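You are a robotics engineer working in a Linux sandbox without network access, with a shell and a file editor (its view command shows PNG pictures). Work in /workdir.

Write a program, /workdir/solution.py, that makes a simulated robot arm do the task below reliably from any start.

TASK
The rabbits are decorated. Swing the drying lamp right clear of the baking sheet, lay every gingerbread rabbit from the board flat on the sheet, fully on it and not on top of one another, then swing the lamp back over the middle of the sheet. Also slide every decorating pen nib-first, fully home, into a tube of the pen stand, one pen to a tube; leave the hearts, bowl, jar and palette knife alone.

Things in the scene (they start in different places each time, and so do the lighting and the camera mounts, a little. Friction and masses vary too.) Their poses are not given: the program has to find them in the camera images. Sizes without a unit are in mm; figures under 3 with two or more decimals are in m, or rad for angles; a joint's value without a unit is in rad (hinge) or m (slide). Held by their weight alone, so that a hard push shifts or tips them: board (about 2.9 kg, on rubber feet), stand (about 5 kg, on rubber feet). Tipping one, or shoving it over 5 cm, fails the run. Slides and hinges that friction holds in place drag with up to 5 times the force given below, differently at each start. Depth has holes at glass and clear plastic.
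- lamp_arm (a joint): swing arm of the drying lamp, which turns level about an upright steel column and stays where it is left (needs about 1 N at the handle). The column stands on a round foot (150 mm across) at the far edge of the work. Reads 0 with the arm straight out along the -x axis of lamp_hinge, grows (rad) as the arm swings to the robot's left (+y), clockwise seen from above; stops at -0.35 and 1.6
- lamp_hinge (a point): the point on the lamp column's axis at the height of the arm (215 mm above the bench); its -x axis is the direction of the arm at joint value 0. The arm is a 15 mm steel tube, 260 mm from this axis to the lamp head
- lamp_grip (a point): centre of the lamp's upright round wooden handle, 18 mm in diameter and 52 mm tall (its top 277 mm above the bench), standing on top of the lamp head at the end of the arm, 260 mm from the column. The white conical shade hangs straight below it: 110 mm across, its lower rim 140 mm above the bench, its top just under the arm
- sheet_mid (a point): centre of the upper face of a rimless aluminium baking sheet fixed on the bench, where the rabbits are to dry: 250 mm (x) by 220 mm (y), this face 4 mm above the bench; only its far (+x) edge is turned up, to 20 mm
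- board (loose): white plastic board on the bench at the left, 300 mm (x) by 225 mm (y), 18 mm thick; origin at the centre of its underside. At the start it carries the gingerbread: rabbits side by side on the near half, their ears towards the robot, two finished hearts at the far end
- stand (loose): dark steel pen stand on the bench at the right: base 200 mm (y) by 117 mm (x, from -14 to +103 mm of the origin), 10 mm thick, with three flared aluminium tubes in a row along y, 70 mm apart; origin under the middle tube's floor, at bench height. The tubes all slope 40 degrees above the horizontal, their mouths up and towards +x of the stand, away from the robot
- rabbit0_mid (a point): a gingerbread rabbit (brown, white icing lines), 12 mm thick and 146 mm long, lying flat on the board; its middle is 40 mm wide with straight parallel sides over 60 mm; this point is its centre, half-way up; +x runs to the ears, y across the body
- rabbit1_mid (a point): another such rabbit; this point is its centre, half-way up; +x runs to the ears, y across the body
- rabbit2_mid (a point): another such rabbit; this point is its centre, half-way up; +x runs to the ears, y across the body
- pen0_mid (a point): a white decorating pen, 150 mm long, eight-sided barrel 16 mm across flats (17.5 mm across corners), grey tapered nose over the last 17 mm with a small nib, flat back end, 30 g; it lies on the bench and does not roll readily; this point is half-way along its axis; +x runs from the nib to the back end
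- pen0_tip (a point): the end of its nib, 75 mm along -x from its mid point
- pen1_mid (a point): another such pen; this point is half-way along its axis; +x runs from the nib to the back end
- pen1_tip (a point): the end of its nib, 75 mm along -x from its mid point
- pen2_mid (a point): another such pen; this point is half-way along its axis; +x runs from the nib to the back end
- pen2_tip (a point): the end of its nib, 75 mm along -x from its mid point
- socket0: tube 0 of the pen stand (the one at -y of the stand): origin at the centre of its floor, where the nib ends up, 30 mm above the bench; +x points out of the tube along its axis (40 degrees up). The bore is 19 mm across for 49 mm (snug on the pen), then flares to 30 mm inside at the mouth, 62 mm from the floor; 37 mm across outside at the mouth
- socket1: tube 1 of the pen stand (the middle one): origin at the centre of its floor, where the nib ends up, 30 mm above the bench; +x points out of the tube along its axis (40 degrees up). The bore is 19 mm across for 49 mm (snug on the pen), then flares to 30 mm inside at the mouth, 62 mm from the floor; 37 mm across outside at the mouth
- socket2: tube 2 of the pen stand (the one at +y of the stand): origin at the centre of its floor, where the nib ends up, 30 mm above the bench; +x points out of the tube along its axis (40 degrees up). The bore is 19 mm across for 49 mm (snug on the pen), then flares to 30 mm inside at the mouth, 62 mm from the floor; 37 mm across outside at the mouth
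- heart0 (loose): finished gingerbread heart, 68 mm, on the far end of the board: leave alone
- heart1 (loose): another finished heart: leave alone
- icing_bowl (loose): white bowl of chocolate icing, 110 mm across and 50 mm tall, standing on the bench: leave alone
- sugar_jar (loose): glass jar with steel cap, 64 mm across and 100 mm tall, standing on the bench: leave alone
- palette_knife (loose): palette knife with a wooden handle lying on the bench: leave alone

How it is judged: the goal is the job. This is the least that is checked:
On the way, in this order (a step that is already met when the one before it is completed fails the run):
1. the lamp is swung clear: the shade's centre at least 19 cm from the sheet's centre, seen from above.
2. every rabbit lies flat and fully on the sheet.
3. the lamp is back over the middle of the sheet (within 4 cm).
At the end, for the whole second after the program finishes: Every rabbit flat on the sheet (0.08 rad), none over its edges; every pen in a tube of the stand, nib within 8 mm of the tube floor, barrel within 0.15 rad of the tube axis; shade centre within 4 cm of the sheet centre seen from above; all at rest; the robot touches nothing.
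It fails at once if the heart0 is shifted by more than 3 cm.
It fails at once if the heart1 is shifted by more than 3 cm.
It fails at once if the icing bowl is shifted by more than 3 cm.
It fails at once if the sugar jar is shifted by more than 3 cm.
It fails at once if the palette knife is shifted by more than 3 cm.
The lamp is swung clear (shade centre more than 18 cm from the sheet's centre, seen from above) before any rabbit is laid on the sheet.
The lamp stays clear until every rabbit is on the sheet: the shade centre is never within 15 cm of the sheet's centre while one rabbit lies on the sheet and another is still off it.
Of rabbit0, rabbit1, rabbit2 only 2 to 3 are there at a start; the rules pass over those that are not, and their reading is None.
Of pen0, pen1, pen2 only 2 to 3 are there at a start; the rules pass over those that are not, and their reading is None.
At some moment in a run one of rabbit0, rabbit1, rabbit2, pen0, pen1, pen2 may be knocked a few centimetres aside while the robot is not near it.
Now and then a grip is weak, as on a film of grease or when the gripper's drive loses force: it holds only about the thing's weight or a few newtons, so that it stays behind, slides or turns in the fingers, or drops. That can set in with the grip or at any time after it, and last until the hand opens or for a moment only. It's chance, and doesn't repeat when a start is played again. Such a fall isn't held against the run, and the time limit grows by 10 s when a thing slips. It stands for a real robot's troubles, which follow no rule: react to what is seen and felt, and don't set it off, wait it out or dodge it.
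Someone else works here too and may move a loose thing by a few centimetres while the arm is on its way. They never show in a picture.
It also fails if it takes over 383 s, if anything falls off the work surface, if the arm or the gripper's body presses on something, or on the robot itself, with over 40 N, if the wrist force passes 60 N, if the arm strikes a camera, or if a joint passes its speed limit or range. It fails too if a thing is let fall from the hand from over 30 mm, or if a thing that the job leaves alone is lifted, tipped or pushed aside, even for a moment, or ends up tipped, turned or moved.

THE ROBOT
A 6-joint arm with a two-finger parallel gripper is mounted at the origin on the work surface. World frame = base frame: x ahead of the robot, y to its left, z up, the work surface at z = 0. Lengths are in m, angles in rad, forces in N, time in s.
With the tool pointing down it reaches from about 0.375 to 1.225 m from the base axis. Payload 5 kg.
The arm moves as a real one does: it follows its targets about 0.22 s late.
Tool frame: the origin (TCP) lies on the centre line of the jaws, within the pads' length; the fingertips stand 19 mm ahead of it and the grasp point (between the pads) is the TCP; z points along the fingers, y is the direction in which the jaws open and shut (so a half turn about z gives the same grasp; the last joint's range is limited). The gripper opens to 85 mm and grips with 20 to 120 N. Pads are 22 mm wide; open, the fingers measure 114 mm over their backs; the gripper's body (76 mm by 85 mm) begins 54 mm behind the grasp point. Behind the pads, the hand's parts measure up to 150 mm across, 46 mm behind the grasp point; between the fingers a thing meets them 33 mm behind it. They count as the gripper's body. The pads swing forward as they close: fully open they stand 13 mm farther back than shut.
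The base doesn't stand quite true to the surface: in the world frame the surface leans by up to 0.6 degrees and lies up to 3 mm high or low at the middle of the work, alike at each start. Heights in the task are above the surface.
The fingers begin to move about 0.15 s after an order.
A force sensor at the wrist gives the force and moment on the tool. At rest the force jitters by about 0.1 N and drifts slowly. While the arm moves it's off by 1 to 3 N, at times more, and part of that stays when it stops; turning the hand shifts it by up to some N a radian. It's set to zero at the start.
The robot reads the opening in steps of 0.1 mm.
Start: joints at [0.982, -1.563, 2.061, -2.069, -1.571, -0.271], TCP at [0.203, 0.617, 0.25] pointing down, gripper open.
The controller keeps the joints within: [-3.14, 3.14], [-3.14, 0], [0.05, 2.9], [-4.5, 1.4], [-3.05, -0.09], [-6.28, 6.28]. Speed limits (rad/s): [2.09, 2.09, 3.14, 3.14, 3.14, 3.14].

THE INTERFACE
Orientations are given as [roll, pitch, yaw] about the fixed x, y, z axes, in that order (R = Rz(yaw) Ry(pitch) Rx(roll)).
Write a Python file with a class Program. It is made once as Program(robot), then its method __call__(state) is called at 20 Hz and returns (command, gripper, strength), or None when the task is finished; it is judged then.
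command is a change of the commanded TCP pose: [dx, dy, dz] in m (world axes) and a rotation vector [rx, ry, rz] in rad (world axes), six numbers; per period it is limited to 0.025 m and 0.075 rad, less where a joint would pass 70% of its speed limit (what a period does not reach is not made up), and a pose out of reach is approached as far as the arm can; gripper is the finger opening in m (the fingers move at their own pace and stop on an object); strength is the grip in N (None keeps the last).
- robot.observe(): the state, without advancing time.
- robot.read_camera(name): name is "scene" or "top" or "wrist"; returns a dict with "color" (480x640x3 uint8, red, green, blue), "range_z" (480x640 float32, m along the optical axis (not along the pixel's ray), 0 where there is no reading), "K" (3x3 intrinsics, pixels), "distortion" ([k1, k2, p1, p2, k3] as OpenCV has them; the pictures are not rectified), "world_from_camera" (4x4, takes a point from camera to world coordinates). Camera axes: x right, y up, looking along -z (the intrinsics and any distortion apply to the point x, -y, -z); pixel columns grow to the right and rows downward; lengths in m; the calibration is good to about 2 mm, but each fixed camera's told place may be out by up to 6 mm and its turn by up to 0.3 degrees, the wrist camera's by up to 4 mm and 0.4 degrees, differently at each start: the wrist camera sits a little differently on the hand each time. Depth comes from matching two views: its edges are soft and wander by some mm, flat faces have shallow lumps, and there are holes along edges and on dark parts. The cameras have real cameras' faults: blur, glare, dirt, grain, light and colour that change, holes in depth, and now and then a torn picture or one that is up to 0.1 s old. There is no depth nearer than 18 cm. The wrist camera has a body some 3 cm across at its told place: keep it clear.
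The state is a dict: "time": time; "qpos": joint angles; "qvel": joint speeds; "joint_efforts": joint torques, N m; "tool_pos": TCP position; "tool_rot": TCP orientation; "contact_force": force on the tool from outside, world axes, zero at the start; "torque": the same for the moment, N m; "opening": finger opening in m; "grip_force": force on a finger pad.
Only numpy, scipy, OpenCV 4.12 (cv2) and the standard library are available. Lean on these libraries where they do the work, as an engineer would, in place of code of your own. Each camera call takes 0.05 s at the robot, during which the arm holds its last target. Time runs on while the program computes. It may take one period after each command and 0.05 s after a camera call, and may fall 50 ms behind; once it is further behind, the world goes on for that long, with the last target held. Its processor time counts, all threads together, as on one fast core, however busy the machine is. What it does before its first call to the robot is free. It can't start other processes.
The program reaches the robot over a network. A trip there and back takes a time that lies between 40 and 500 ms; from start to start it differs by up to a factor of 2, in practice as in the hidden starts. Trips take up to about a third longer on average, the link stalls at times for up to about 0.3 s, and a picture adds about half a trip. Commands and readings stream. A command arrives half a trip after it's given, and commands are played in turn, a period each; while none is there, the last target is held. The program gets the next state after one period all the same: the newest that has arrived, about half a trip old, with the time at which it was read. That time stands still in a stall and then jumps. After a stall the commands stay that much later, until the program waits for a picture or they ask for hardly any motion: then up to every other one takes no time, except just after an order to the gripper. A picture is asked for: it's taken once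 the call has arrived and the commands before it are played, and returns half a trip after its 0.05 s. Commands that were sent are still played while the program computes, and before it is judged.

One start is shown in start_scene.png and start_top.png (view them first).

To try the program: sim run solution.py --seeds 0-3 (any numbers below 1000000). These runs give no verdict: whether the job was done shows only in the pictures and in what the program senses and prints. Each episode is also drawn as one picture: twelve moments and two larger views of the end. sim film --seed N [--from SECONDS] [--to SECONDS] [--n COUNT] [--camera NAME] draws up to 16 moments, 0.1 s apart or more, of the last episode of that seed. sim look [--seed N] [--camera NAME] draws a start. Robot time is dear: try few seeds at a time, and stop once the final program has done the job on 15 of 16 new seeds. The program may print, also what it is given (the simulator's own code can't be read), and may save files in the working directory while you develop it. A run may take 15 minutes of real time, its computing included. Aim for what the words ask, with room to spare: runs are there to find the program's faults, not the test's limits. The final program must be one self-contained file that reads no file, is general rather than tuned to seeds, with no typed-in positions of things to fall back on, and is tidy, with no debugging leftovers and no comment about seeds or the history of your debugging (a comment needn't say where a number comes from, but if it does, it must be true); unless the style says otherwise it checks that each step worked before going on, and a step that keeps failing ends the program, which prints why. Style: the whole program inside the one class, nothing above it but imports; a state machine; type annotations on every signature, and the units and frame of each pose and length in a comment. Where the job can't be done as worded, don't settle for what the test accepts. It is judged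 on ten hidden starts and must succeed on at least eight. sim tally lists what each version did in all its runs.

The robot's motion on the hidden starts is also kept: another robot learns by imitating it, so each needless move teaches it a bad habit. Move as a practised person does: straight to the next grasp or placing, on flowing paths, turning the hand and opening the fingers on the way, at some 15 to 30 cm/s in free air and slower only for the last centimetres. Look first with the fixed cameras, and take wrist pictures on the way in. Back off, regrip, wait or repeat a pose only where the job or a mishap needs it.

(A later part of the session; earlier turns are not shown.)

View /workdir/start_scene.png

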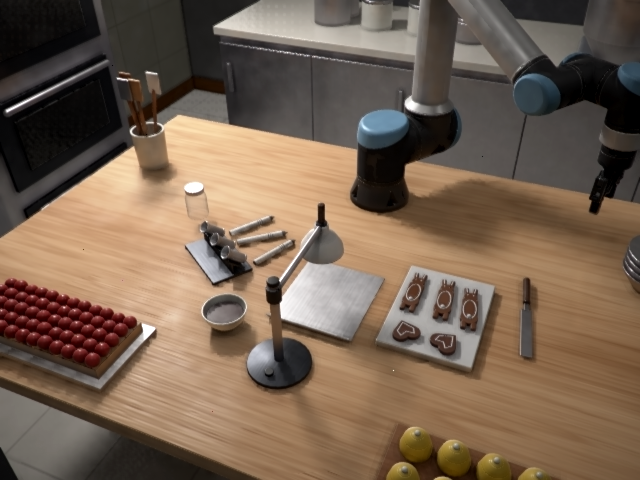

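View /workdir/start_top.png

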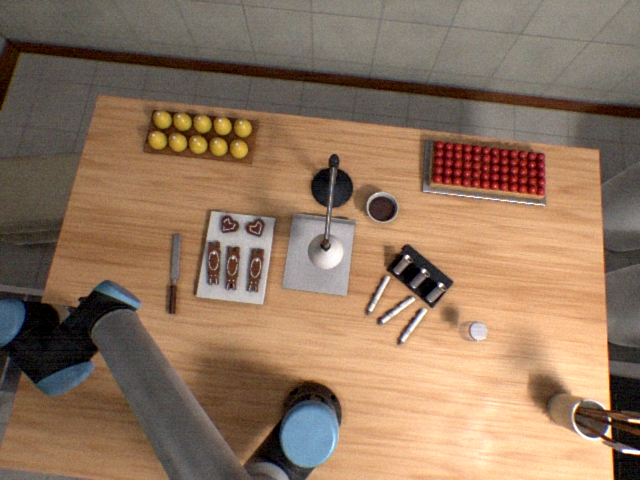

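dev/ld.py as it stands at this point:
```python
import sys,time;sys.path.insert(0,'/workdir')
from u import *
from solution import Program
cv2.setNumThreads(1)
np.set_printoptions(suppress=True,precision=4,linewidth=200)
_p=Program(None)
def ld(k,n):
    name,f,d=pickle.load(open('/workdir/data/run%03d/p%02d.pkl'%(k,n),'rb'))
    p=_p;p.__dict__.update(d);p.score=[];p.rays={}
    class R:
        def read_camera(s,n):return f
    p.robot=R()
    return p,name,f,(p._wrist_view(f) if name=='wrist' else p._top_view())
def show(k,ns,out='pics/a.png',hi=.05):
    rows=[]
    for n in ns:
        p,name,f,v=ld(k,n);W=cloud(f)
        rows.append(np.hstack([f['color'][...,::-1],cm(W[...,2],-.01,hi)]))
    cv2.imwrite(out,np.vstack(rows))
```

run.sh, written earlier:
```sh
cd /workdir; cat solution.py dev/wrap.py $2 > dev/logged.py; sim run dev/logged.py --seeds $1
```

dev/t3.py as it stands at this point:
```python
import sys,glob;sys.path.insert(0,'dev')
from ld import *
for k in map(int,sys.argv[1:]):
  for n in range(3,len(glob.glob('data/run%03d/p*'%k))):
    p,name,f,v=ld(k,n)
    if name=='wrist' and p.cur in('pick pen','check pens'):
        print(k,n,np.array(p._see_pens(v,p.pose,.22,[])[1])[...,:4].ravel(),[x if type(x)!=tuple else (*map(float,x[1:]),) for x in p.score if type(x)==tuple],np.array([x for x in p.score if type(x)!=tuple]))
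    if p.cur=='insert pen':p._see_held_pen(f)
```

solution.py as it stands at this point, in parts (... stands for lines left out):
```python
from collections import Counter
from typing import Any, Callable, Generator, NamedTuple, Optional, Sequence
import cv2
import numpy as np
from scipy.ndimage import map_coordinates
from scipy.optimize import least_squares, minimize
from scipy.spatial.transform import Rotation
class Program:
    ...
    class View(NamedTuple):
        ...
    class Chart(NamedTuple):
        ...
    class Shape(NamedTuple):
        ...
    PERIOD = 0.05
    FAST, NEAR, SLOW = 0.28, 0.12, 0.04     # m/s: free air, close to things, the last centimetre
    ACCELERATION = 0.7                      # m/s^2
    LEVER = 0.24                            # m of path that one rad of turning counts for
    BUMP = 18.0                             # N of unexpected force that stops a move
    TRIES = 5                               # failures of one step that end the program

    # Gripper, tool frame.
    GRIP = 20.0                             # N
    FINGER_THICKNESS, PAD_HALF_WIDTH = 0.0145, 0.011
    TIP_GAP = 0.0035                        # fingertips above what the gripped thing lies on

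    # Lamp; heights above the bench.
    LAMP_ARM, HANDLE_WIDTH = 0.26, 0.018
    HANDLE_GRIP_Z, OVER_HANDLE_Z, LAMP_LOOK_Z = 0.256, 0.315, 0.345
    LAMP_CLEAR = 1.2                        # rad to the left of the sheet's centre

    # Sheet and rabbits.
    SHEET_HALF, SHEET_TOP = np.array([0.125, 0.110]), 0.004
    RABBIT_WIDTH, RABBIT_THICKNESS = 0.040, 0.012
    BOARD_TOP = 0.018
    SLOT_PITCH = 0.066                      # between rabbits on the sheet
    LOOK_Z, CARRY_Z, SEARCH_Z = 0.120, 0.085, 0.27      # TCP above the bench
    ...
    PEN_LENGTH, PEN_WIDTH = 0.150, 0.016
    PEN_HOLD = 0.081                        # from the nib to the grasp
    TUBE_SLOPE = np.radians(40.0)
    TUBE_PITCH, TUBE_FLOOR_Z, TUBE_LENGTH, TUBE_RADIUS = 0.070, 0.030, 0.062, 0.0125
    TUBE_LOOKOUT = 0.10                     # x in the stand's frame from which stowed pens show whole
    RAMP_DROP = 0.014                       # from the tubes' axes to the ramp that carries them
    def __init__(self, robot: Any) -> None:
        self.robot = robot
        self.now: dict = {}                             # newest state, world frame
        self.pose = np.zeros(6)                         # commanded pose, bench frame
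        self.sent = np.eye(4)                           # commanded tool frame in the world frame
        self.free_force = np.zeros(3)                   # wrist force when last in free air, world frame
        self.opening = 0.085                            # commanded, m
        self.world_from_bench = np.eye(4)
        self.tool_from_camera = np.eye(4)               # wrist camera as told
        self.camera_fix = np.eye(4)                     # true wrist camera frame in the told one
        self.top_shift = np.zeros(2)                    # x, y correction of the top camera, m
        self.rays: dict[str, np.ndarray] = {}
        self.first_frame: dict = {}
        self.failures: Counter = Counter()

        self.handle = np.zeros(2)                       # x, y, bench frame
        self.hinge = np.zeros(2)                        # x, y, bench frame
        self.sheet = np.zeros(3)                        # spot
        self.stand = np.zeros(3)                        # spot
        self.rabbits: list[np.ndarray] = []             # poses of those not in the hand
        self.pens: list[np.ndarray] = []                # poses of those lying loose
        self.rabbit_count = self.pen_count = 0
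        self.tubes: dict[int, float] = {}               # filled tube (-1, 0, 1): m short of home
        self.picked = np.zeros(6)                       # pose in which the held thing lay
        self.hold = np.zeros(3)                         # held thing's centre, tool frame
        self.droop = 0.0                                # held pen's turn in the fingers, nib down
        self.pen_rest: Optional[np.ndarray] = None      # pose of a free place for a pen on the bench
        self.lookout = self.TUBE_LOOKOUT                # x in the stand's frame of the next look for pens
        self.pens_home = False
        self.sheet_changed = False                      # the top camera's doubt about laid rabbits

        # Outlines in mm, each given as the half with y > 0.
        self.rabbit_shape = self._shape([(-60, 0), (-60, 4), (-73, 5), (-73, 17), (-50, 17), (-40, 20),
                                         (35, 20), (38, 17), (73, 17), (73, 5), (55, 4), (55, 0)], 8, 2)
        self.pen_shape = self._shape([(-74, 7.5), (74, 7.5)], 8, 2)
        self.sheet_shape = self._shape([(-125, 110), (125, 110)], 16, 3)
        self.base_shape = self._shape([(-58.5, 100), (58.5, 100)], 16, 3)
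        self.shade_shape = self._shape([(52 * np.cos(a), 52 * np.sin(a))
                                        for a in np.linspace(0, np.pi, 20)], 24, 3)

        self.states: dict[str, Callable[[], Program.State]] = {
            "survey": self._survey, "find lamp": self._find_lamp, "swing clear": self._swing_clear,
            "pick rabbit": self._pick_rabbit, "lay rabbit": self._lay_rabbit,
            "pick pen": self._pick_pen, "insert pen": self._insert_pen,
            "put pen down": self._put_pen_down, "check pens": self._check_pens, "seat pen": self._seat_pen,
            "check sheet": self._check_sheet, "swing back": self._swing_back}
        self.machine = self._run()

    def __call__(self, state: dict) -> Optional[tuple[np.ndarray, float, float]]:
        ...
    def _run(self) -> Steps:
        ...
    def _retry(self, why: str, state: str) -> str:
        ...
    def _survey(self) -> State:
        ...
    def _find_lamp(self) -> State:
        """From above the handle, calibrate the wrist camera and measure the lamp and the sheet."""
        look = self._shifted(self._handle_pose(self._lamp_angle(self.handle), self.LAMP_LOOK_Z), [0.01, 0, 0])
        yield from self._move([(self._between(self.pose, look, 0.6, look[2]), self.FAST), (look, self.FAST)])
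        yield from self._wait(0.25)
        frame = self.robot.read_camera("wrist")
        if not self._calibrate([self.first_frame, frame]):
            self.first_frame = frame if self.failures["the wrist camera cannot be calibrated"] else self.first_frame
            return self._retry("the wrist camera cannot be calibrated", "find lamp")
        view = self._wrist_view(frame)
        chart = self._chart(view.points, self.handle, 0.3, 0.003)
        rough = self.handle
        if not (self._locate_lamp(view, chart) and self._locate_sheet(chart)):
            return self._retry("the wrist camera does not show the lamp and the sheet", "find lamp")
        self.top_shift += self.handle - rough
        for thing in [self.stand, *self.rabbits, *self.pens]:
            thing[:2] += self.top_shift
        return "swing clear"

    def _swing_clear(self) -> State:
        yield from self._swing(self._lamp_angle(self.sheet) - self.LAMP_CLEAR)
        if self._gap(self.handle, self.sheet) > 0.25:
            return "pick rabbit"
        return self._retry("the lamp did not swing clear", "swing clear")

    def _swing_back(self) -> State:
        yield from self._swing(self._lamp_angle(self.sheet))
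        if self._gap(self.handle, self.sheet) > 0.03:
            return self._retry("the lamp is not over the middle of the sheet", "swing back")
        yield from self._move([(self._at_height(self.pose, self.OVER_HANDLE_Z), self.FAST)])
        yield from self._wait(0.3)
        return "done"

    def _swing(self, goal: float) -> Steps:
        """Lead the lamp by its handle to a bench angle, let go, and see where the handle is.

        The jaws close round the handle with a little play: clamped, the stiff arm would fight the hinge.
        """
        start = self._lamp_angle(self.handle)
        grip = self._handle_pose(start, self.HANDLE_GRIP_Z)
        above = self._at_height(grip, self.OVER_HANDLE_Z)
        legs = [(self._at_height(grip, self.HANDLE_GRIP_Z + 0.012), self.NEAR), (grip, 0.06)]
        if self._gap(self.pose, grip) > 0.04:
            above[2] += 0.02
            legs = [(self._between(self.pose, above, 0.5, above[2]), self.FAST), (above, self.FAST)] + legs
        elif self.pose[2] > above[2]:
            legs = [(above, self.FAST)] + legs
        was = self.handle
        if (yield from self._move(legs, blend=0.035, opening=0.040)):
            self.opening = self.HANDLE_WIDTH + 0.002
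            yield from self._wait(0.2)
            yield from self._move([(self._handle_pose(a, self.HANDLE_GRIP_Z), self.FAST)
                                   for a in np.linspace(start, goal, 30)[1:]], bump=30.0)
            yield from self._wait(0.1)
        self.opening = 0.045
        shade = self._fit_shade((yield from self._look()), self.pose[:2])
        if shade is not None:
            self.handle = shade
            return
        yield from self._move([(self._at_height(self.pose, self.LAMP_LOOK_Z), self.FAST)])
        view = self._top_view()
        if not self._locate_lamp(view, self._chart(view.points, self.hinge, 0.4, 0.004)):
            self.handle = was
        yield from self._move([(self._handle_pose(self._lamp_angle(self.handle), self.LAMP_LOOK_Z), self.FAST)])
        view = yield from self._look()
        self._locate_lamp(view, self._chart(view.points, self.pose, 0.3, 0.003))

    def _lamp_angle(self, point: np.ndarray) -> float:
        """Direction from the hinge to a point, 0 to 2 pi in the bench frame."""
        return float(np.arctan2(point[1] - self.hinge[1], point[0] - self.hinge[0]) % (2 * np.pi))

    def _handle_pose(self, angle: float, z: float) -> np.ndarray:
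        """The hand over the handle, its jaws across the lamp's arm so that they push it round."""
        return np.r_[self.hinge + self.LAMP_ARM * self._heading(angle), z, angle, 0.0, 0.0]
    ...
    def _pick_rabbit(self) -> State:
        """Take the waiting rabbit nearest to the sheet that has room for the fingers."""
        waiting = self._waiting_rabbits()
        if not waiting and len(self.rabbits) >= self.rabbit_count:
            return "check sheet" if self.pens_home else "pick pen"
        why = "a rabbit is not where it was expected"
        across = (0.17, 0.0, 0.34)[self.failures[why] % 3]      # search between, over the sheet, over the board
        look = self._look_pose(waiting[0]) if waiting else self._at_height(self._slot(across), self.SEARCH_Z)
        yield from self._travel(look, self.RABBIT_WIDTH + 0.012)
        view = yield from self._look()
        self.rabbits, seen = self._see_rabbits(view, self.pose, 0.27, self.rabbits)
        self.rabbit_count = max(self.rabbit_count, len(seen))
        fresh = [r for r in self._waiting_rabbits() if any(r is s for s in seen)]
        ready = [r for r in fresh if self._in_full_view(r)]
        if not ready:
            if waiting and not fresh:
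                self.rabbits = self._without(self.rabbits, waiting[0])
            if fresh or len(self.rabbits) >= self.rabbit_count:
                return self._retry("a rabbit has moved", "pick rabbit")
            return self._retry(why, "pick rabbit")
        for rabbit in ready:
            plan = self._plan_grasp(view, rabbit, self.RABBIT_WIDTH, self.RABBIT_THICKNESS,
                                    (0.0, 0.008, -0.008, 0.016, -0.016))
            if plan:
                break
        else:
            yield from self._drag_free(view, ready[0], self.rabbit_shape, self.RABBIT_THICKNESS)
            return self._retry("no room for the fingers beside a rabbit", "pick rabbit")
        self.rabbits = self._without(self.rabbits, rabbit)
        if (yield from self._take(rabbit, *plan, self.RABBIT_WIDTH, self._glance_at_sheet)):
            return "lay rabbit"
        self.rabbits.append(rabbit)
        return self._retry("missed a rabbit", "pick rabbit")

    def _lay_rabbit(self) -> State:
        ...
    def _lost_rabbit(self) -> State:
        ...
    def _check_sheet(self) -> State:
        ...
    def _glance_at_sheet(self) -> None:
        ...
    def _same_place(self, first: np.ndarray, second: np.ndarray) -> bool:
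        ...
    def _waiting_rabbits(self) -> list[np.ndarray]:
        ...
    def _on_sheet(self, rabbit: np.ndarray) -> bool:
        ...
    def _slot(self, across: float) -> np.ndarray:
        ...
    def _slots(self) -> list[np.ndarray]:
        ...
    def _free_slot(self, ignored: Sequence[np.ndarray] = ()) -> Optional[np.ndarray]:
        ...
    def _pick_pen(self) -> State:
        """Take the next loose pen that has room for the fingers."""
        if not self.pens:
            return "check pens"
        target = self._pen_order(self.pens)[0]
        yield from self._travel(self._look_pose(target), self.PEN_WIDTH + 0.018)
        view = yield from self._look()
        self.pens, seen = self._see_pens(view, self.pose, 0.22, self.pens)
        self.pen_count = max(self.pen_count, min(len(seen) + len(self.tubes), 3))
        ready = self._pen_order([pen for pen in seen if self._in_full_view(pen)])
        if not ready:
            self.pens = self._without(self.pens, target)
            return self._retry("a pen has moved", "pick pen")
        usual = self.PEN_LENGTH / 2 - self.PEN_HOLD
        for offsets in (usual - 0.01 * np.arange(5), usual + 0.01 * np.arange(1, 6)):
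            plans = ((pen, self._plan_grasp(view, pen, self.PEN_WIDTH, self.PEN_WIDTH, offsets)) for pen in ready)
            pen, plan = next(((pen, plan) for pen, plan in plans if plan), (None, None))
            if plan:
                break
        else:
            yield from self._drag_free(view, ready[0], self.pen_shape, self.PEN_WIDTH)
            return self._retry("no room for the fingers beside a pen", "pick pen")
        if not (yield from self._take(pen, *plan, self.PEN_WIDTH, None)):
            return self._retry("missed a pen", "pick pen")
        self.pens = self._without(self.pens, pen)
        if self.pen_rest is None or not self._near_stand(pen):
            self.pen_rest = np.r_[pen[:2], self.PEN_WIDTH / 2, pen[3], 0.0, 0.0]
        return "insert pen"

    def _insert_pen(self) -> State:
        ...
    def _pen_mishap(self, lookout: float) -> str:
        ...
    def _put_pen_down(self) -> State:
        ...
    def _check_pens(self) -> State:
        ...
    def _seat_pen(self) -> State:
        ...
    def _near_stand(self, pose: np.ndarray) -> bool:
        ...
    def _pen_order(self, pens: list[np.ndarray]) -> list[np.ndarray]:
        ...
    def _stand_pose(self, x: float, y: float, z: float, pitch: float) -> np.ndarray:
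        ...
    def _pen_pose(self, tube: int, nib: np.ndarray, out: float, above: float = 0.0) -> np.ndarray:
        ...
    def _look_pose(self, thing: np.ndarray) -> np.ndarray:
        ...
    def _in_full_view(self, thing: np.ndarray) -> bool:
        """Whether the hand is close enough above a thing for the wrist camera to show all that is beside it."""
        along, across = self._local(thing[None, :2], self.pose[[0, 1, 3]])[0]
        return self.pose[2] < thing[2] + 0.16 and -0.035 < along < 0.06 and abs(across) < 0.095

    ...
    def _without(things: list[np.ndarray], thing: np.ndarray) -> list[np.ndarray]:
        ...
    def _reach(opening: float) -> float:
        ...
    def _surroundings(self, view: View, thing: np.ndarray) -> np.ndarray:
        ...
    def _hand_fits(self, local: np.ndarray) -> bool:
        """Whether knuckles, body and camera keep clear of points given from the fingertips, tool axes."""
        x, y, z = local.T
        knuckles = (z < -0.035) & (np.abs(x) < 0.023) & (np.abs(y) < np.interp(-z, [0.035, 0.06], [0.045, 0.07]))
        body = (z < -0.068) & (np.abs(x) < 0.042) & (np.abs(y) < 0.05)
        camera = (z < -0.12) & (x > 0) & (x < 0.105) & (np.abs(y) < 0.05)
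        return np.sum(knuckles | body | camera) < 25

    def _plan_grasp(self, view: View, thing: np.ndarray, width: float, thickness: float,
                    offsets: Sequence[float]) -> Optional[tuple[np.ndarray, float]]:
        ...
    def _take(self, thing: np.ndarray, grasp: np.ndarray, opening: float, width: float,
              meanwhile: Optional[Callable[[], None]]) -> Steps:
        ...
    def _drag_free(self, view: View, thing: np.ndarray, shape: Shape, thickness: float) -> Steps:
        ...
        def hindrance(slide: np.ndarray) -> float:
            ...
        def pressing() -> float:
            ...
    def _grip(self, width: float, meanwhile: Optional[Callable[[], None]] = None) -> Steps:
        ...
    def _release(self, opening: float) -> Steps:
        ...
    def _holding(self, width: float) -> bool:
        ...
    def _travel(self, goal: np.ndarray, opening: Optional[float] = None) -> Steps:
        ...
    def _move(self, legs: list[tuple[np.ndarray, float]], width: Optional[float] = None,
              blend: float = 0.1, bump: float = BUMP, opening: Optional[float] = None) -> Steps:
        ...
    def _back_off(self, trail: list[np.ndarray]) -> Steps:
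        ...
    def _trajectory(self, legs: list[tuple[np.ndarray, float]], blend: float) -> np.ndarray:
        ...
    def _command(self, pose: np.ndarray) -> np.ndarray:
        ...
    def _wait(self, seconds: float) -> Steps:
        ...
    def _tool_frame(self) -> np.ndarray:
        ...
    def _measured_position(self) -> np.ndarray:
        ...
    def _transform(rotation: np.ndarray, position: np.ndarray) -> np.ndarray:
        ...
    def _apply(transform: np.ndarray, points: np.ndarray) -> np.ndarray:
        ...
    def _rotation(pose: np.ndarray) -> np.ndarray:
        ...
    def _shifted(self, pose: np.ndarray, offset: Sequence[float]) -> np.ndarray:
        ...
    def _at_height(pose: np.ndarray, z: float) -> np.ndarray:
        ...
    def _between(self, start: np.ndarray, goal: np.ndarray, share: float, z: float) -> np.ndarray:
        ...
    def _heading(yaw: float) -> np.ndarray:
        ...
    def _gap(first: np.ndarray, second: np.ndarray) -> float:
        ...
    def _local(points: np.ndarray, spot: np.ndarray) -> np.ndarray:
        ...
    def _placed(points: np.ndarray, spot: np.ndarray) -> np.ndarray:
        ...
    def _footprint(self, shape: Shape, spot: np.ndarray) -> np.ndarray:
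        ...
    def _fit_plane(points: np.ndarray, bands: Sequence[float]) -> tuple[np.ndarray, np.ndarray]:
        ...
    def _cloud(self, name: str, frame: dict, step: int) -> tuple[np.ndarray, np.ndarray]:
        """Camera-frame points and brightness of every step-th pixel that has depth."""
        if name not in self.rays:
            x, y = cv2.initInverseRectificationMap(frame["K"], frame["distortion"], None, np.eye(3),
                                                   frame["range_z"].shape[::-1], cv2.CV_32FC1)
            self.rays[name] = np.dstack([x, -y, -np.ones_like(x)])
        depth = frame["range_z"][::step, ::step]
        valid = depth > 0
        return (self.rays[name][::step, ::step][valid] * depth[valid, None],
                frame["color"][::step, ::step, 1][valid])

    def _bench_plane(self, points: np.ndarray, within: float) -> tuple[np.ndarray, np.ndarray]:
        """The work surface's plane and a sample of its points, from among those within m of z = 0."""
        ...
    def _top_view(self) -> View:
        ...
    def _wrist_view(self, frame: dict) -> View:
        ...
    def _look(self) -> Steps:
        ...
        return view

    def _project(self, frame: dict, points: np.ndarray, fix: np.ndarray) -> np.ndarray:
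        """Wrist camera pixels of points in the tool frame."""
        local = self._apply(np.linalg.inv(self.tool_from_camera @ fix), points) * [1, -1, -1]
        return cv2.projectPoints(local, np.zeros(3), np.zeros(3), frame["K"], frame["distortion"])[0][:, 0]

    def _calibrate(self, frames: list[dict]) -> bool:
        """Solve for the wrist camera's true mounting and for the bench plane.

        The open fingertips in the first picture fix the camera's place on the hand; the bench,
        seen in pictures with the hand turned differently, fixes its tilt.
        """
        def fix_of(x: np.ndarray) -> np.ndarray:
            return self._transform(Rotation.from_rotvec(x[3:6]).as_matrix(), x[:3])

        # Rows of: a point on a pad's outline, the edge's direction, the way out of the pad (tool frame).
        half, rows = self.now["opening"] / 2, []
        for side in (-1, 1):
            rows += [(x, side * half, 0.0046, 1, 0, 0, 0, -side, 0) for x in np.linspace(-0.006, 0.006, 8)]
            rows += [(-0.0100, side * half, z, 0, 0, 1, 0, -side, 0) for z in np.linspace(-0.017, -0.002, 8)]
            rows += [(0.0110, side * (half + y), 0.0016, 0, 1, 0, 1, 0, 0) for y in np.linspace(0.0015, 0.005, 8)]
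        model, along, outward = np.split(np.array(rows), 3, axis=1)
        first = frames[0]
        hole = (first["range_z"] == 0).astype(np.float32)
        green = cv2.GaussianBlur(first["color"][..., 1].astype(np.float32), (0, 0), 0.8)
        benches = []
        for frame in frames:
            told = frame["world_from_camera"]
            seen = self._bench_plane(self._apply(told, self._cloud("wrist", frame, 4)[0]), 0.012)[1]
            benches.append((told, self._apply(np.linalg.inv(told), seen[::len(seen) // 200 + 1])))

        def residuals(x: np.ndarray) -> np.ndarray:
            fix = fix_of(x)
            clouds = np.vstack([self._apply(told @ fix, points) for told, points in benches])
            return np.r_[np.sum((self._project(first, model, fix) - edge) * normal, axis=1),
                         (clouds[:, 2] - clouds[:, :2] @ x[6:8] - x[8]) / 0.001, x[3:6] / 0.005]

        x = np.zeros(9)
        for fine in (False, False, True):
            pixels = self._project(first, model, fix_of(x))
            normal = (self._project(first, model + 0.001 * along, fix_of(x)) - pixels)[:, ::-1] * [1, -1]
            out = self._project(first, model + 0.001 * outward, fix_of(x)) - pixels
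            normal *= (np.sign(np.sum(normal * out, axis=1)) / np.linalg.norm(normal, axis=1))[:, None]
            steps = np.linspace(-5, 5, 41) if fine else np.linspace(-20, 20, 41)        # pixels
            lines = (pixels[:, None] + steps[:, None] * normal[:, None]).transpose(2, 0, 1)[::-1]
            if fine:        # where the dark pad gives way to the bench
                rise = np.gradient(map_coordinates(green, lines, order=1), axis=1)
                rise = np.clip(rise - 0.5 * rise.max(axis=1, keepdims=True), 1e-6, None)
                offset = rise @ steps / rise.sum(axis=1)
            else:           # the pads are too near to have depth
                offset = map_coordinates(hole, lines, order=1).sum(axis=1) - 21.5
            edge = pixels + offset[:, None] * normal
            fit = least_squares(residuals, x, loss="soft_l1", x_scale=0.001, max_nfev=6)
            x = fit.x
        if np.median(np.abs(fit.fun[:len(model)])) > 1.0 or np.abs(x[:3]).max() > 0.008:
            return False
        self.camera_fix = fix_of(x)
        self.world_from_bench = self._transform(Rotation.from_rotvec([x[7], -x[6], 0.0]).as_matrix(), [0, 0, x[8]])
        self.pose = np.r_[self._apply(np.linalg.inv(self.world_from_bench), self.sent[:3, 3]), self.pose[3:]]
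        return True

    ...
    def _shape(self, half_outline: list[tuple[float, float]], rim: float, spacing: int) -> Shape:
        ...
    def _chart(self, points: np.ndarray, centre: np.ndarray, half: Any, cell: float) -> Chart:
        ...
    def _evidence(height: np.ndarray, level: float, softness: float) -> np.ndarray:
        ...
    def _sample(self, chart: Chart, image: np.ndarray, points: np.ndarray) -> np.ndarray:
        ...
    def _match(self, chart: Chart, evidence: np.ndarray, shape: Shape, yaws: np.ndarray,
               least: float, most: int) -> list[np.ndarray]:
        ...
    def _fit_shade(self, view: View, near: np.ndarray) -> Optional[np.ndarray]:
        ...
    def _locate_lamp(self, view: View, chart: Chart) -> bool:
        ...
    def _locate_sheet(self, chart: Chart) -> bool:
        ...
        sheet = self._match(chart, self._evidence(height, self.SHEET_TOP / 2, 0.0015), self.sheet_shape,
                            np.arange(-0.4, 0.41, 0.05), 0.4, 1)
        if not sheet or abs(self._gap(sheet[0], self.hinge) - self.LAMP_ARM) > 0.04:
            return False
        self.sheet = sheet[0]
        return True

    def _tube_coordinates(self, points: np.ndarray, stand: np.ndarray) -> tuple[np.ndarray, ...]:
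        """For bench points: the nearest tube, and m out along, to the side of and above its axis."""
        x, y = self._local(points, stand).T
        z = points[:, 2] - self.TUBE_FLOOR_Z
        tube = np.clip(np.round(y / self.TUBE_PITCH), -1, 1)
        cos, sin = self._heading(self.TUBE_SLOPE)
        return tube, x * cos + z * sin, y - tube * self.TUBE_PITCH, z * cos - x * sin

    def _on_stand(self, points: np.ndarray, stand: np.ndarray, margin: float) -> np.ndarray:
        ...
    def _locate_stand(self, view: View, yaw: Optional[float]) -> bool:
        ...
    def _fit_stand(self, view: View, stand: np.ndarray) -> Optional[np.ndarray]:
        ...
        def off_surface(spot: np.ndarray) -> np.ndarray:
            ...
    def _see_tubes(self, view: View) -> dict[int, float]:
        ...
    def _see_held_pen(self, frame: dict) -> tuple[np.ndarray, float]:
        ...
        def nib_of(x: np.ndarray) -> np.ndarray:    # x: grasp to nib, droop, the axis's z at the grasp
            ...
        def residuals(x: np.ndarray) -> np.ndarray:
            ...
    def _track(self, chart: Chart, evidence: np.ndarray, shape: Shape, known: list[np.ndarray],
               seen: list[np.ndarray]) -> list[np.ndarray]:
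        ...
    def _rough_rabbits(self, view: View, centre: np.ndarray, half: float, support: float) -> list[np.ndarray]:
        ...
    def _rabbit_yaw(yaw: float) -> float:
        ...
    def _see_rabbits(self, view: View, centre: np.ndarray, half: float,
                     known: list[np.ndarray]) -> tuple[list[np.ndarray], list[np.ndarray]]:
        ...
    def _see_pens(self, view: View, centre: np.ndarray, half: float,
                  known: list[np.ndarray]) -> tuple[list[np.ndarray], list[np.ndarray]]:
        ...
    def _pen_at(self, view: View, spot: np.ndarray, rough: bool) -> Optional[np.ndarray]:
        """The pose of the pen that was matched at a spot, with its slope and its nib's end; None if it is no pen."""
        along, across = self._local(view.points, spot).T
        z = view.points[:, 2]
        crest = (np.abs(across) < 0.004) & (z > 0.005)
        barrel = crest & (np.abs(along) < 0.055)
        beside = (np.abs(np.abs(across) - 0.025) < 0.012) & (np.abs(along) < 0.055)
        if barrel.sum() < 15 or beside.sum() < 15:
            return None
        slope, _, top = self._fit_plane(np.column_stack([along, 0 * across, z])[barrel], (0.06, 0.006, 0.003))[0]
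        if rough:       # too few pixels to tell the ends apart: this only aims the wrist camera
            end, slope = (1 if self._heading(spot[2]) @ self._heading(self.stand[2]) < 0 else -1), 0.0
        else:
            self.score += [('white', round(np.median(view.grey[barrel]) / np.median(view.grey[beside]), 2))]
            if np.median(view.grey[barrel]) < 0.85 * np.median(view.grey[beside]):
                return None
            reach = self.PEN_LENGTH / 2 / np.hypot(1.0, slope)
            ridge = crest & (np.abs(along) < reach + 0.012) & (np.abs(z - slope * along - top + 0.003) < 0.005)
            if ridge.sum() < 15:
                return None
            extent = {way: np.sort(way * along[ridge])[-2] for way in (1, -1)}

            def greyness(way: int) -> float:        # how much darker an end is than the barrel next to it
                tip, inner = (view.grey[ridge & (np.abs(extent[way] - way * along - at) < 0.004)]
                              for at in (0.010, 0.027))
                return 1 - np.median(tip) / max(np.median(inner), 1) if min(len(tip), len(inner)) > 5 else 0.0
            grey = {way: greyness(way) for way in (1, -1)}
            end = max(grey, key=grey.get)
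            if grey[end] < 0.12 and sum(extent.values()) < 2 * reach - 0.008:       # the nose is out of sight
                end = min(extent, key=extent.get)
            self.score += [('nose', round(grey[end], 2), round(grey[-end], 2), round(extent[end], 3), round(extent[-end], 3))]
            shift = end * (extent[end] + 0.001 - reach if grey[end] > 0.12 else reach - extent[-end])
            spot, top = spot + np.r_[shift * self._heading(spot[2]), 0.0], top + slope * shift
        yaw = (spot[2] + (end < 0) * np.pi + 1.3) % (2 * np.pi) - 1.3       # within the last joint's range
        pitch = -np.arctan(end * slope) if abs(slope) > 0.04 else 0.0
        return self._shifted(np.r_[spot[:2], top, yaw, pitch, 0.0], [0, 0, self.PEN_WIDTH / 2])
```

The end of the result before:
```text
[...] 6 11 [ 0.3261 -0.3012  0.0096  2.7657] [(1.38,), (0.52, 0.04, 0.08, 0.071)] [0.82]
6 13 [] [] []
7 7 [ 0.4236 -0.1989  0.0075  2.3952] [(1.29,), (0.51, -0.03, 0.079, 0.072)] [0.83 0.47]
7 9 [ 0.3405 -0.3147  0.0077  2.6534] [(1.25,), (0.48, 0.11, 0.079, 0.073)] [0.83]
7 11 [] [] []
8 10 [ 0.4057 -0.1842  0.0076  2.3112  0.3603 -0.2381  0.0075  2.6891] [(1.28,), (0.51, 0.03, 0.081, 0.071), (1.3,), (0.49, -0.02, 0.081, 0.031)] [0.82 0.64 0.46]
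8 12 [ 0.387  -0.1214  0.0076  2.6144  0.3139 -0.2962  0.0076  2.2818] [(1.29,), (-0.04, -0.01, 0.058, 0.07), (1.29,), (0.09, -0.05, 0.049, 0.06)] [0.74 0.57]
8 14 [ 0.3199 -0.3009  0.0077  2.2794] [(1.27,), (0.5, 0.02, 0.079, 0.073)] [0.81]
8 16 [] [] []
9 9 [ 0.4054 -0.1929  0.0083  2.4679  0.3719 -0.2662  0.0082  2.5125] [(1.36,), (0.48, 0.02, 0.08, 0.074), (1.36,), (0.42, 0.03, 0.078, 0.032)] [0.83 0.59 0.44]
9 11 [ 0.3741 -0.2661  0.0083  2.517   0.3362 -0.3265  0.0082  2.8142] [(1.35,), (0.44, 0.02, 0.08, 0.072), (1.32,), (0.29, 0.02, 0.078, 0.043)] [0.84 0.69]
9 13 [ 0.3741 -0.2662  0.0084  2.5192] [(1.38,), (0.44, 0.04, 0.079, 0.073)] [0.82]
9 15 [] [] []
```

```bash
cd /workdir; python3 - <<'E'
s=open('solution.py').read()
def rep(a,b,n=1):
    global s
    assert s.count(a)>=1,a
    s=s.replace(a,b)
def cut(a,b,new):
    global s
    i=s.index(a);j=s.index(b,i);s=s[:i]+new+s[j:]
rep('''        depth = frame["range_z"][::step, ::step]
        valid = depth > 0
''','''        depth = frame["range_z"]
        valid = depth > 0
        if name == "wrist":     # drop the stray points that hang between a near edge and what is behind it
            square = np.ones((3, 3), np.uint8)
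            valid &= cv2.dilate(depth, square) - cv2.erode(np.where(valid, depth, np.float32(9)), square) < 0.011
        depth, valid = depth[::step, ::step], valid[::step, ::step]
''')
rep('''            if grey[end] < 0.12 and sum(extent.values()) < 2 * reach - 0.008:       # the nose is out of sight
                end = min(extent, key=extent.get)
''','''            if grey[end] < 0.15:        # the nose is out of sight: take it to point the way the hand does
                end = 1 if np.cos(spot[2] - self.pose[3]) > 0 else -1
''')
rep("grey[end] > 0.12 else","grey[end] > 0.15 else")
rep("-0.035 < along < 0.06 and","-0.035 < along < 0.04 and")
cut("    def _swing_clear(","    def _lamp_angle(",'''    def _swing_clear(self) -> State:
        yield from self._swing(self._lamp_angle(self.sheet) - self.LAMP_CLEAR)
        shade = self._fit_shade((yield from self._look()), self.pose[:2])
        if shade is None:
            yield from self._look_at_lamp()
        else:
            self.handle = shade
        if self._gap(self.handle, self.sheet) < 0.25:
            return self._retry("the lamp did not swing clear", "swing clear")
        return "check sheet" if self.pens_home else "pick rabbit"

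    def _swing_back(self) -> State:
        yield from self._swing(self._lamp_angle(self.sheet))
        yield from self._release(self.opening)
        view = yield from self._look_at_lamp()
        if view is None or self._gap(self.handle, self.sheet) > 0.03:
            return self._retry("the lamp is not over the middle of the sheet", "swing back")
        if self._overhang(view):
            return self._retry("a rabbit lies over the sheet's edge", "swing clear")
        return "done"

    def _swing(self, goal: float) -> Steps:
        """Lead the lamp by its handle to a bench angle and order the fingers open.

        The jaws close round the handle with a little play: clamped, the stiff arm would fight the hinge.
        """
        start = self._lamp_angle(self.handle)
        grip = self._handle_pose(start, self.HANDLE_GRIP_Z)
        above = self._at_height(grip, self.OVER_HANDLE_Z)
        legs = [(self._at_height(grip, self.HANDLE_GRIP_Z + 0.012), self.NEAR), (grip, 0.06)]
        if self._gap(self.pose, grip) > 0.04:
            above[2] += 0.02
            legs = [(self._between(self.pose, above, 0.5, above[2]), self.FAST), (above, self.FAST)] + legs
        elif self.pose[2] > above[2]:
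            legs = [(above, self.FAST)] + legs
        if (yield from self._move(legs, blend=0.035, opening=0.040)):
            self.opening = self.HANDLE_WIDTH + 0.002
            yield from self._wait(0.2)
            yield from self._move([(self._handle_pose(a, self.HANDLE_GRIP_Z), self.FAST)
                                   for a in np.linspace(start, goal, 30)[1:]], bump=30.0)
            yield from self._wait(0.1)
        self.opening = 0.045

    def _look_at_lamp(self) -> Steps:
        """Rise off the handle and measure the lamp; the view, or None if the lamp is not in it."""
        yield from self._move([(self._at_height(self.pose, self.LAMP_LOOK_Z), self.FAST)])
        view = yield from self._look()
        return view if self._locate_lamp(view, self._chart(view.points, self.pose, 0.35, 0.003)) else None

''')
rep('''    def _tube_coordinates(''','''    def _overhang(self, view: View) -> bool:
        """Whether something as high as a rabbit lies across, or just outside, one of the sheet's flat edges."""
        chart = self._chart(view.points, self.sheet, 0.2, 0.003)
        rabbit = ((chart.height > 0.0105) & (chart.height < 0.017)).astype(np.uint8)
        cells = np.argwhere(cv2.morphologyEx(rabbit, cv2.MORPH_OPEN, np.ones((3, 3))))
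        local = self._local(chart.origin + chart.cell * cells, self.sheet)
        beyond = np.max(np.abs(local) - self.SHEET_HALF, axis=1)
        return np.sum((beyond > -0.002) & (beyond < 0.035) & (local[:, 0] < 0.105)) > 5

    def _tube_coordinates(''')
rep("        return np.sum(knuckles | body | camera) < 25","        self.score += [int(np.sum(knuckles | body | camera))]\n        return np.sum(knuckles | body | camera) < 25")
open('solution.py','w').write(s)
E
cat > dev/t4.py <<'E'
import sys,glob;sys.path.insert(0,'dev')
from ld import *
for k in map(int,sys.argv[1:]):
  for n in range(3,len(glob.glob('data/run%03d/p*'%k))):
    p,name,f,v=ld(k,n)
    if name!='wrist':continue
    if p.cur=='pick pen':
        for q in p._pen_order(p._see_pens(v,p.pose,.22,[])[1]):
            p.score=[];r=p._plan_grasp(v,q,.016,.016,-.006-.01*np.arange(5));print(k,n,'pen',q[:4],p._in_full_view(q),r and round(r[1],3),p.score)
    if p.cur in('pick rabbit','check sheet'):
        S=p._see_rabbits(v,p.pose,.27,[])[1];print(np.array(p.score))
        for q in S:
            p.score=[];r=p._plan_grasp(v,q,.04,.012,(0,.008,-.008));print(k,n,'rab',q,p._in_full_view(q),p._on_sheet(q),r and round(r[1],3),p.score)
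    if p.cur=='check pens':p._locate_stand(v,p.stand[2]);print(p._see_tubes(v))
    if p.cur=='swing back':print('overhang',p._overhang(v))
E
python3 dev/t4.py 6 7 9
```

```text
[0.83 0.83]
6 4 rab [0.4851 0.3293 0.0255 3.1404 0.     0.    ] True False 0.052 [0]
6 4 rab [ 0.4849  0.4047  0.0255  3.1952 -0.     -0.    ] True False 0.052 [0]
[0.79]
6 5 rab [0.4851 0.4036 0.0255 3.1997 0.     0.    ] True False 0.052 [0]
6 7 pen [ 0.4127 -0.1871  0.0094  2.4842] True 0.034 [1]
6 7 pen [ 0.3615 -0.2455  0.0093  2.2482] True 0.034 [1]
6 9 pen [ 0.4119 -0.186   0.0095  2.4843] True 0.034 [2]
6 11 pen [ 0.3261 -0.3012  0.0096  2.7663] True 0.034 [7]
{-1: 0.0026243654954354045, 0: 0.0027971373485454754, 1: 0.002728221378105772}
overhang False
[0.83 0.87 0.39]
7 4 rab [ 0.4329  0.3189  0.0241  3.1417  0.     -0.    ] True False 0.052 [0]
7 4 rab [0.4502 0.2474 0.024  2.922  0.     0.    ] True False 0.052 [1]
[0.8]
7 5 rab [ 0.4334  0.3186  0.0241  3.1209 -0.     -0.    ] True False 0.052 [1]
7 7 pen [ 0.4236 -0.1989  0.0075  2.3956] True 0.034 [6]
7 9 pen [ 0.3405 -0.3147  0.0077  2.651 ] True 0.034 [5]
{0: 0.0002459104144842683, 1: -4.742256532458411e-05}
[0.76 0.79]
7 13 rab [ 0.52    0.0372  0.0099  3.1218  0.     -0.    ] False True None []
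7 13 rab [ 0.5062  0.083   0.01    3.2293 -0.      0.    ] False True None []
overhang False
[0.83 0.83 0.8 ]
9 4 rab [0.4973 0.4021 0.0248 3.1418 0.     0.    ] False False 0.052 [0]
9 4 rab [ 0.5168  0.2608  0.0247  3.1876  0.     -0.    ] True False 0.052 [7]
9 4 rab [ 0.5025  0.3294  0.0248  3.0945 -0.     -0.    ] True False 0.052 [1]
[0.82 0.8 ]
9 5 rab [ 0.4973  0.4015  0.0248  3.1559 -0.     -0.    ] True False 0.052 [0]
9 5 rab [ 0.503   0.3283  0.0247  3.0778 -0.      0.    ] True False 0.052 [1]
[0.82]
9 7 rab [ 0.4964  0.4005  0.0248  3.1417 -0.      0.    ] True False 0.052 [4]
9 9 pen [ 0.4054 -0.1929  0.0083  2.4702] True 0.034 [4]
9 9 pen [ 0.3719 -0.2661  0.0082  2.5206] True 0.034 [3]
9 11 pen [ 0.3741 -0.2661  0.0084  2.5192] True 0.034 [6]
9 11 pen [ 0.3362 -0.3266  0.0082  2.8163] True 0.034 [5]
9 13 pen [ 0.3743 -0.266   0.0084  2.519 ] True 0.034 [3]
{-1: 0.0008776964932527553, 0: 0.0009534783734945762, 1: 0.0007882163495742667}
overhang False
```

```bash
cd /workdir; cat > dev/t5.py <<'E'
import sys,glob;sys.path.insert(0,'dev')
from ld import *
for k in map(int,sys.argv[1:]):
  o=[]
  for n in range(3,len(glob.glob('data/run%03d/p*'%k))):
    p,name,f,v=ld(k,n)
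    if name!='wrist' or p.cur not in('pick pen','pick rabbit'):continue
    pl,b=p._bench_plane(v.points,.003);w=p._apply(p.world_from_bench,b)
    o.append((b[:,2].mean(),(w[:,2]-w[:,:2]@[-.00646,.00429]-.00134).mean()))
  o=np.array(o)*1000
  _,_,f,_=ld(k,2);p,_,_,_=ld(k,3);v=p._wrist_view(f);P=v.points
  top=P[(np.linalg.norm(P[:,:2]-p.handle,axis=1)<.005)&(P[:,2]>.27),2]
  print(k,'near level',o[[0,-1],0].round(2),'err vs true',o[[0,-1],1].round(2),'handle top',len(top),np.median(top).round(4),'plane',p.world_from_bench[2].round(4),p.camera_fix[:3,3])
E
python3 dev/t5.py 2 3 6 7 8 9
```

```text
2 near level [0.31 1.01] err vs true [-0.6  -0.44] handle top 84 0.2779 plane [-0.0057  0.0052  1.     -0.0001] [-0.0007  0.003   0.0014]
3 near level [-0.01  0.59] err vs true [-0.16  0.06] handle top 84 0.2771 plane [-0.0057  0.005   1.      0.0007] [0.0028 0.0016 0.    ]
6 near level [0.85 1.55] err vs true [-1.27 -1.33] handle top 80 0.2786 plane [-0.0063  0.0054  1.     -0.0013] [ 0.0002 -0.0019  0.0027]
7 near level [-0.39 -0.33] err vs true [0.2  0.23] handle top 86 0.2767 plane [-0.0057  0.0042  1.      0.0016] [-0.0011  0.0008 -0.0028]
8 near level [-0.36 -0.38] err vs true [0.08 0.09] handle top 86 0.2767 plane [-0.0062  0.0042  1.      0.0017] [-0.0001  0.0001 -0.0019]
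9 near level [0.19 0.44] err vs true [-0.52 -0.47] handle top 87 0.2773 plane [-0.0061  0.0046  1.      0.0004] [-0.0008 -0.0029  0.0007]
```

```bash
cd /workdir; python3 - <<'E'
s=open('solution.py').read()
def rep(a,b,n=1):
    global s
    assert s.count(a)>=1,a
    s=s.replace(a,b)
def cut(a,b,new):
    global s
    i=s.index(a);j=s.index(b,i);s=s[:i]+new+s[j:]
rep("LAMP_ARM, HANDLE_WIDTH = 0.26, 0.018","LAMP_ARM, HANDLE_WIDTH, HANDLE_TOP = 0.26, 0.018, 0.277")
rep("        self.top_shift = ","        self.depth_scale = 1.0                          # true over told depth of the wrist camera\n        self.top_shift = ")
rep('''        depth = frame["range_z"]
        valid = depth > 0
        if name == "wrist":     # drop the stray points that hang between a near edge and what is behind it
            square = np.ones((3, 3), np.uint8)
''','''        depth = frame["range_z"]
        valid = depth > 0
        if name == "wrist":     # drop the stray points that hang between a near edge and what is behind it
            depth, square = depth * np.float32(self.depth_scale), np.ones((3, 3), np.uint8)
''')
cut('''        if not self._calibrate([self.first_frame, frame]):''','''        view = self._wrist_view(frame)''','''        self._scale_depth(frame)
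        if not self._calibrate(frame, self.first_frame) and not self._calibrate(self.first_frame, frame):
            return self._retry("the wrist camera cannot be calibrated", "find lamp")
''')
rep("if not self._calibrate(frame, self.first_frame) and not self._calibrate(self.first_frame, frame):","if not (self._calibrate([self.first_frame, frame]) or self._calibrate([frame, self.first_frame])):")
rep('''    def _calibrate(''','''    def _scale_depth(self, frame: dict) -> None:
        """Scale the wrist camera's depth so that the lamp's handle stands at its known height."""
        points = self._apply(frame["world_from_camera"], self._cloud("wrist", frame, 2)[0])
        plane = self._bench_plane(points, 0.012)[0]
        points[:, 2] -= points[:, :2] @ plane[:2] + plane[2]
        top = points[(np.linalg.norm(points[:, :2] - self.handle, axis=1) < 0.04)
                     & (np.abs(points[:, 2] - self.HANDLE_TOP) < 0.005)]
        if len(top) > 60:
            face = np.argsort(np.linalg.norm(top[:, :2] - np.median(top[:, :2], axis=0), axis=1))[:50]
            self.depth_scale *= self.HANDLE_TOP / float(np.median(top[face, 2]))

    def _calibrate(''')
rep("body | camera) < 25","body | camera) < 40")
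open('solution.py','w').write(s)
E
cat > dev/t6.py <<'E'
import sys,glob;sys.path.insert(0,'dev')
from ld import *
for k in map(int,sys.argv[1:]):
  p,_,f,_=ld(k,2);f0=pickle.load(open('data/run%03d/p01.pkl'%k,'rb'))[1];p.depth_scale=1.
  p._scale_depth(f);b=p._calibrate([f,f0]);fb=p.camera_fix[:3,3].copy();a=p._calibrate([f0,f]);keep=(p.depth_scale,p.camera_fix,p.world_from_bench);o=[]
  for n in range(3,len(glob.glob('data/run%03d/p*'%k))):
    p,name,f,v=ld(k,n);p.depth_scale,p.camera_fix,p.world_from_bench=keep
    if name!='wrist':continue
    v=p._wrist_view(f)
    if p.cur=='check pens':p._locate_stand(v,p.stand[2]);t=p._see_tubes(v)
    if p.cur not in('pick pen','pick rabbit'):continue
    pl,bb=p._bench_plane(v.points,.003);w=p._apply(p.world_from_bench,bb)
    o.append((bb[:,2].mean(),(w[:,2]-w[:,:2]@[-.00646,.00429]-.00134).mean()))
  o=np.array(o)*1000
  print(k,a,b,round(keep[0],4),'near level',o[[0,-1],0].round(2),'err vs true',o[[0,-1],1].round(2),keep[1][:3,3],fb,np.array(list(t.values())))
E
python3 dev/t6.py 2 6 7 8 9;  bash dev/run.sh 7-10
```

```text
2 True True 0.997 near level [-0.15  0.48] err vs true [0.19 0.29] [-0.0007  0.003   0.0014] [-0.0003  0.003   0.002 ] [0.0007 0.001 ]
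6 True True 0.9944 near level [-0.03  0.26] err vs true [0.19 0.08] [ 0.0001 -0.0018  0.0026] [ 0.0002 -0.0016  0.0032] [0.0003 0.0005 0.0005]
7 True True 1.0009 near level [-0.05  0.1 ] err vs true [-0.01  0.01] [-0.0011  0.0008 -0.0028] [-0.001   0.0008 -0.0022] [0.0009 0.0007]
8 True True 1.0007 near level [-0.07 -0.12] err vs true [-0.09 -0.1 ] [-0.0001  0.     -0.0019] [-0.0002  0.0002 -0.001 ] [0.0006 0.0001 0.0005]
9 True True 0.9988 near level [-0.06  0.46] err vs true [-0.19 -0.15] [-0.0009 -0.0029  0.0007] [-0.0008 -0.0023  0.0011] [0.0008 0.0008 0.0007]
seed 7: ran (59.56 s, 0.6 s of it while the program computed)
  peaks (forces smoothed over 0.04 s; joint_speed as a share of its limit): {'wrist_N': 30.82, 'joint_speed': 0.52}; upsets: ['rabbit2 knocked at 31.2 s']
  printed:
    /workdir/data/run010
    held [0.081  0.0001 0.0152] [0.081  0.     0.0151]
    held [ 0.0818 -0.0052  0.0152] [ 0.081  -0.      0.0151]
    done at 58.0 s
seed 8: ran (65.67 s, 0.69 s of it while the program computed)
  peaks (forces smoothed over 0.04 s; joint_speed as a share of its limit): {'wrist_N': 28.94, 'joint_speed': 0.51}; upsets: ['pen1 knocked at 16.1 s']
  printed:
    /workdir/data/run012
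    held [ 0.0813 -0.0055  0.0152] [ 0.081  -0.      0.0151]
    held [ 0.0811 -0.0184  0.015 ] [0.081  0.     0.0151]
    held [0.0813 0.0036 0.015 ] [ 0.081  -0.      0.0151]
    done at 64.2 s
seed 9: ran (65.56 s, 0.64 s of it while the program computed)
  peaks (forces smoothed over 0.04 s; joint_speed as a share of its limit): {'wrist_N': 22.74, 'joint_speed': 0.49}; upsets: ['pen2 knocked at 57.3 s']
  printed:
    /workdir/data/run011
    held [0.0812 0.0153 0.0152] [ 0.081  -0.      0.0151]
    held [ 0.0812 -0.0045  0.0153] [ 0.081  -0.      0.0151]
    held [0.0812 0.0012 0.0151] [0.081  0.     0.0151]
    done at 64.0 s
seed 10: ran (67.69 s, 0.69 s of it while the program computed)
  peaks (forces smoothed over 0.04 s; joint_speed as a share of its limit): {'wrist_N': 22.31, 'joint_speed': 0.47}; upsets: ['rabbit2 knocked at 17.4 s']
  printed:
    /workdir/data/run013
    held [ 0.0814 -0.0038  0.0151] [0.081  0.     0.0151]
    held [ 0.0815 -0.0124  0.015 ] [ 0.081  -0.      0.0151]
    held [ 0.0812 -0.0112  0.015 ] [0.081  0.     0.0151]
    done at 66.2 s
seed 7 drawn, picture: /workdir/pics/film_27_7.png
seed 8 drawn, picture: /workdir/pics/film_27_8.png
seed 9 drawn, picture: /workdir/pics/film_27_9.png
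seed 10 drawn, picture: /workdir/pics/film_27_10.png
4 run
```

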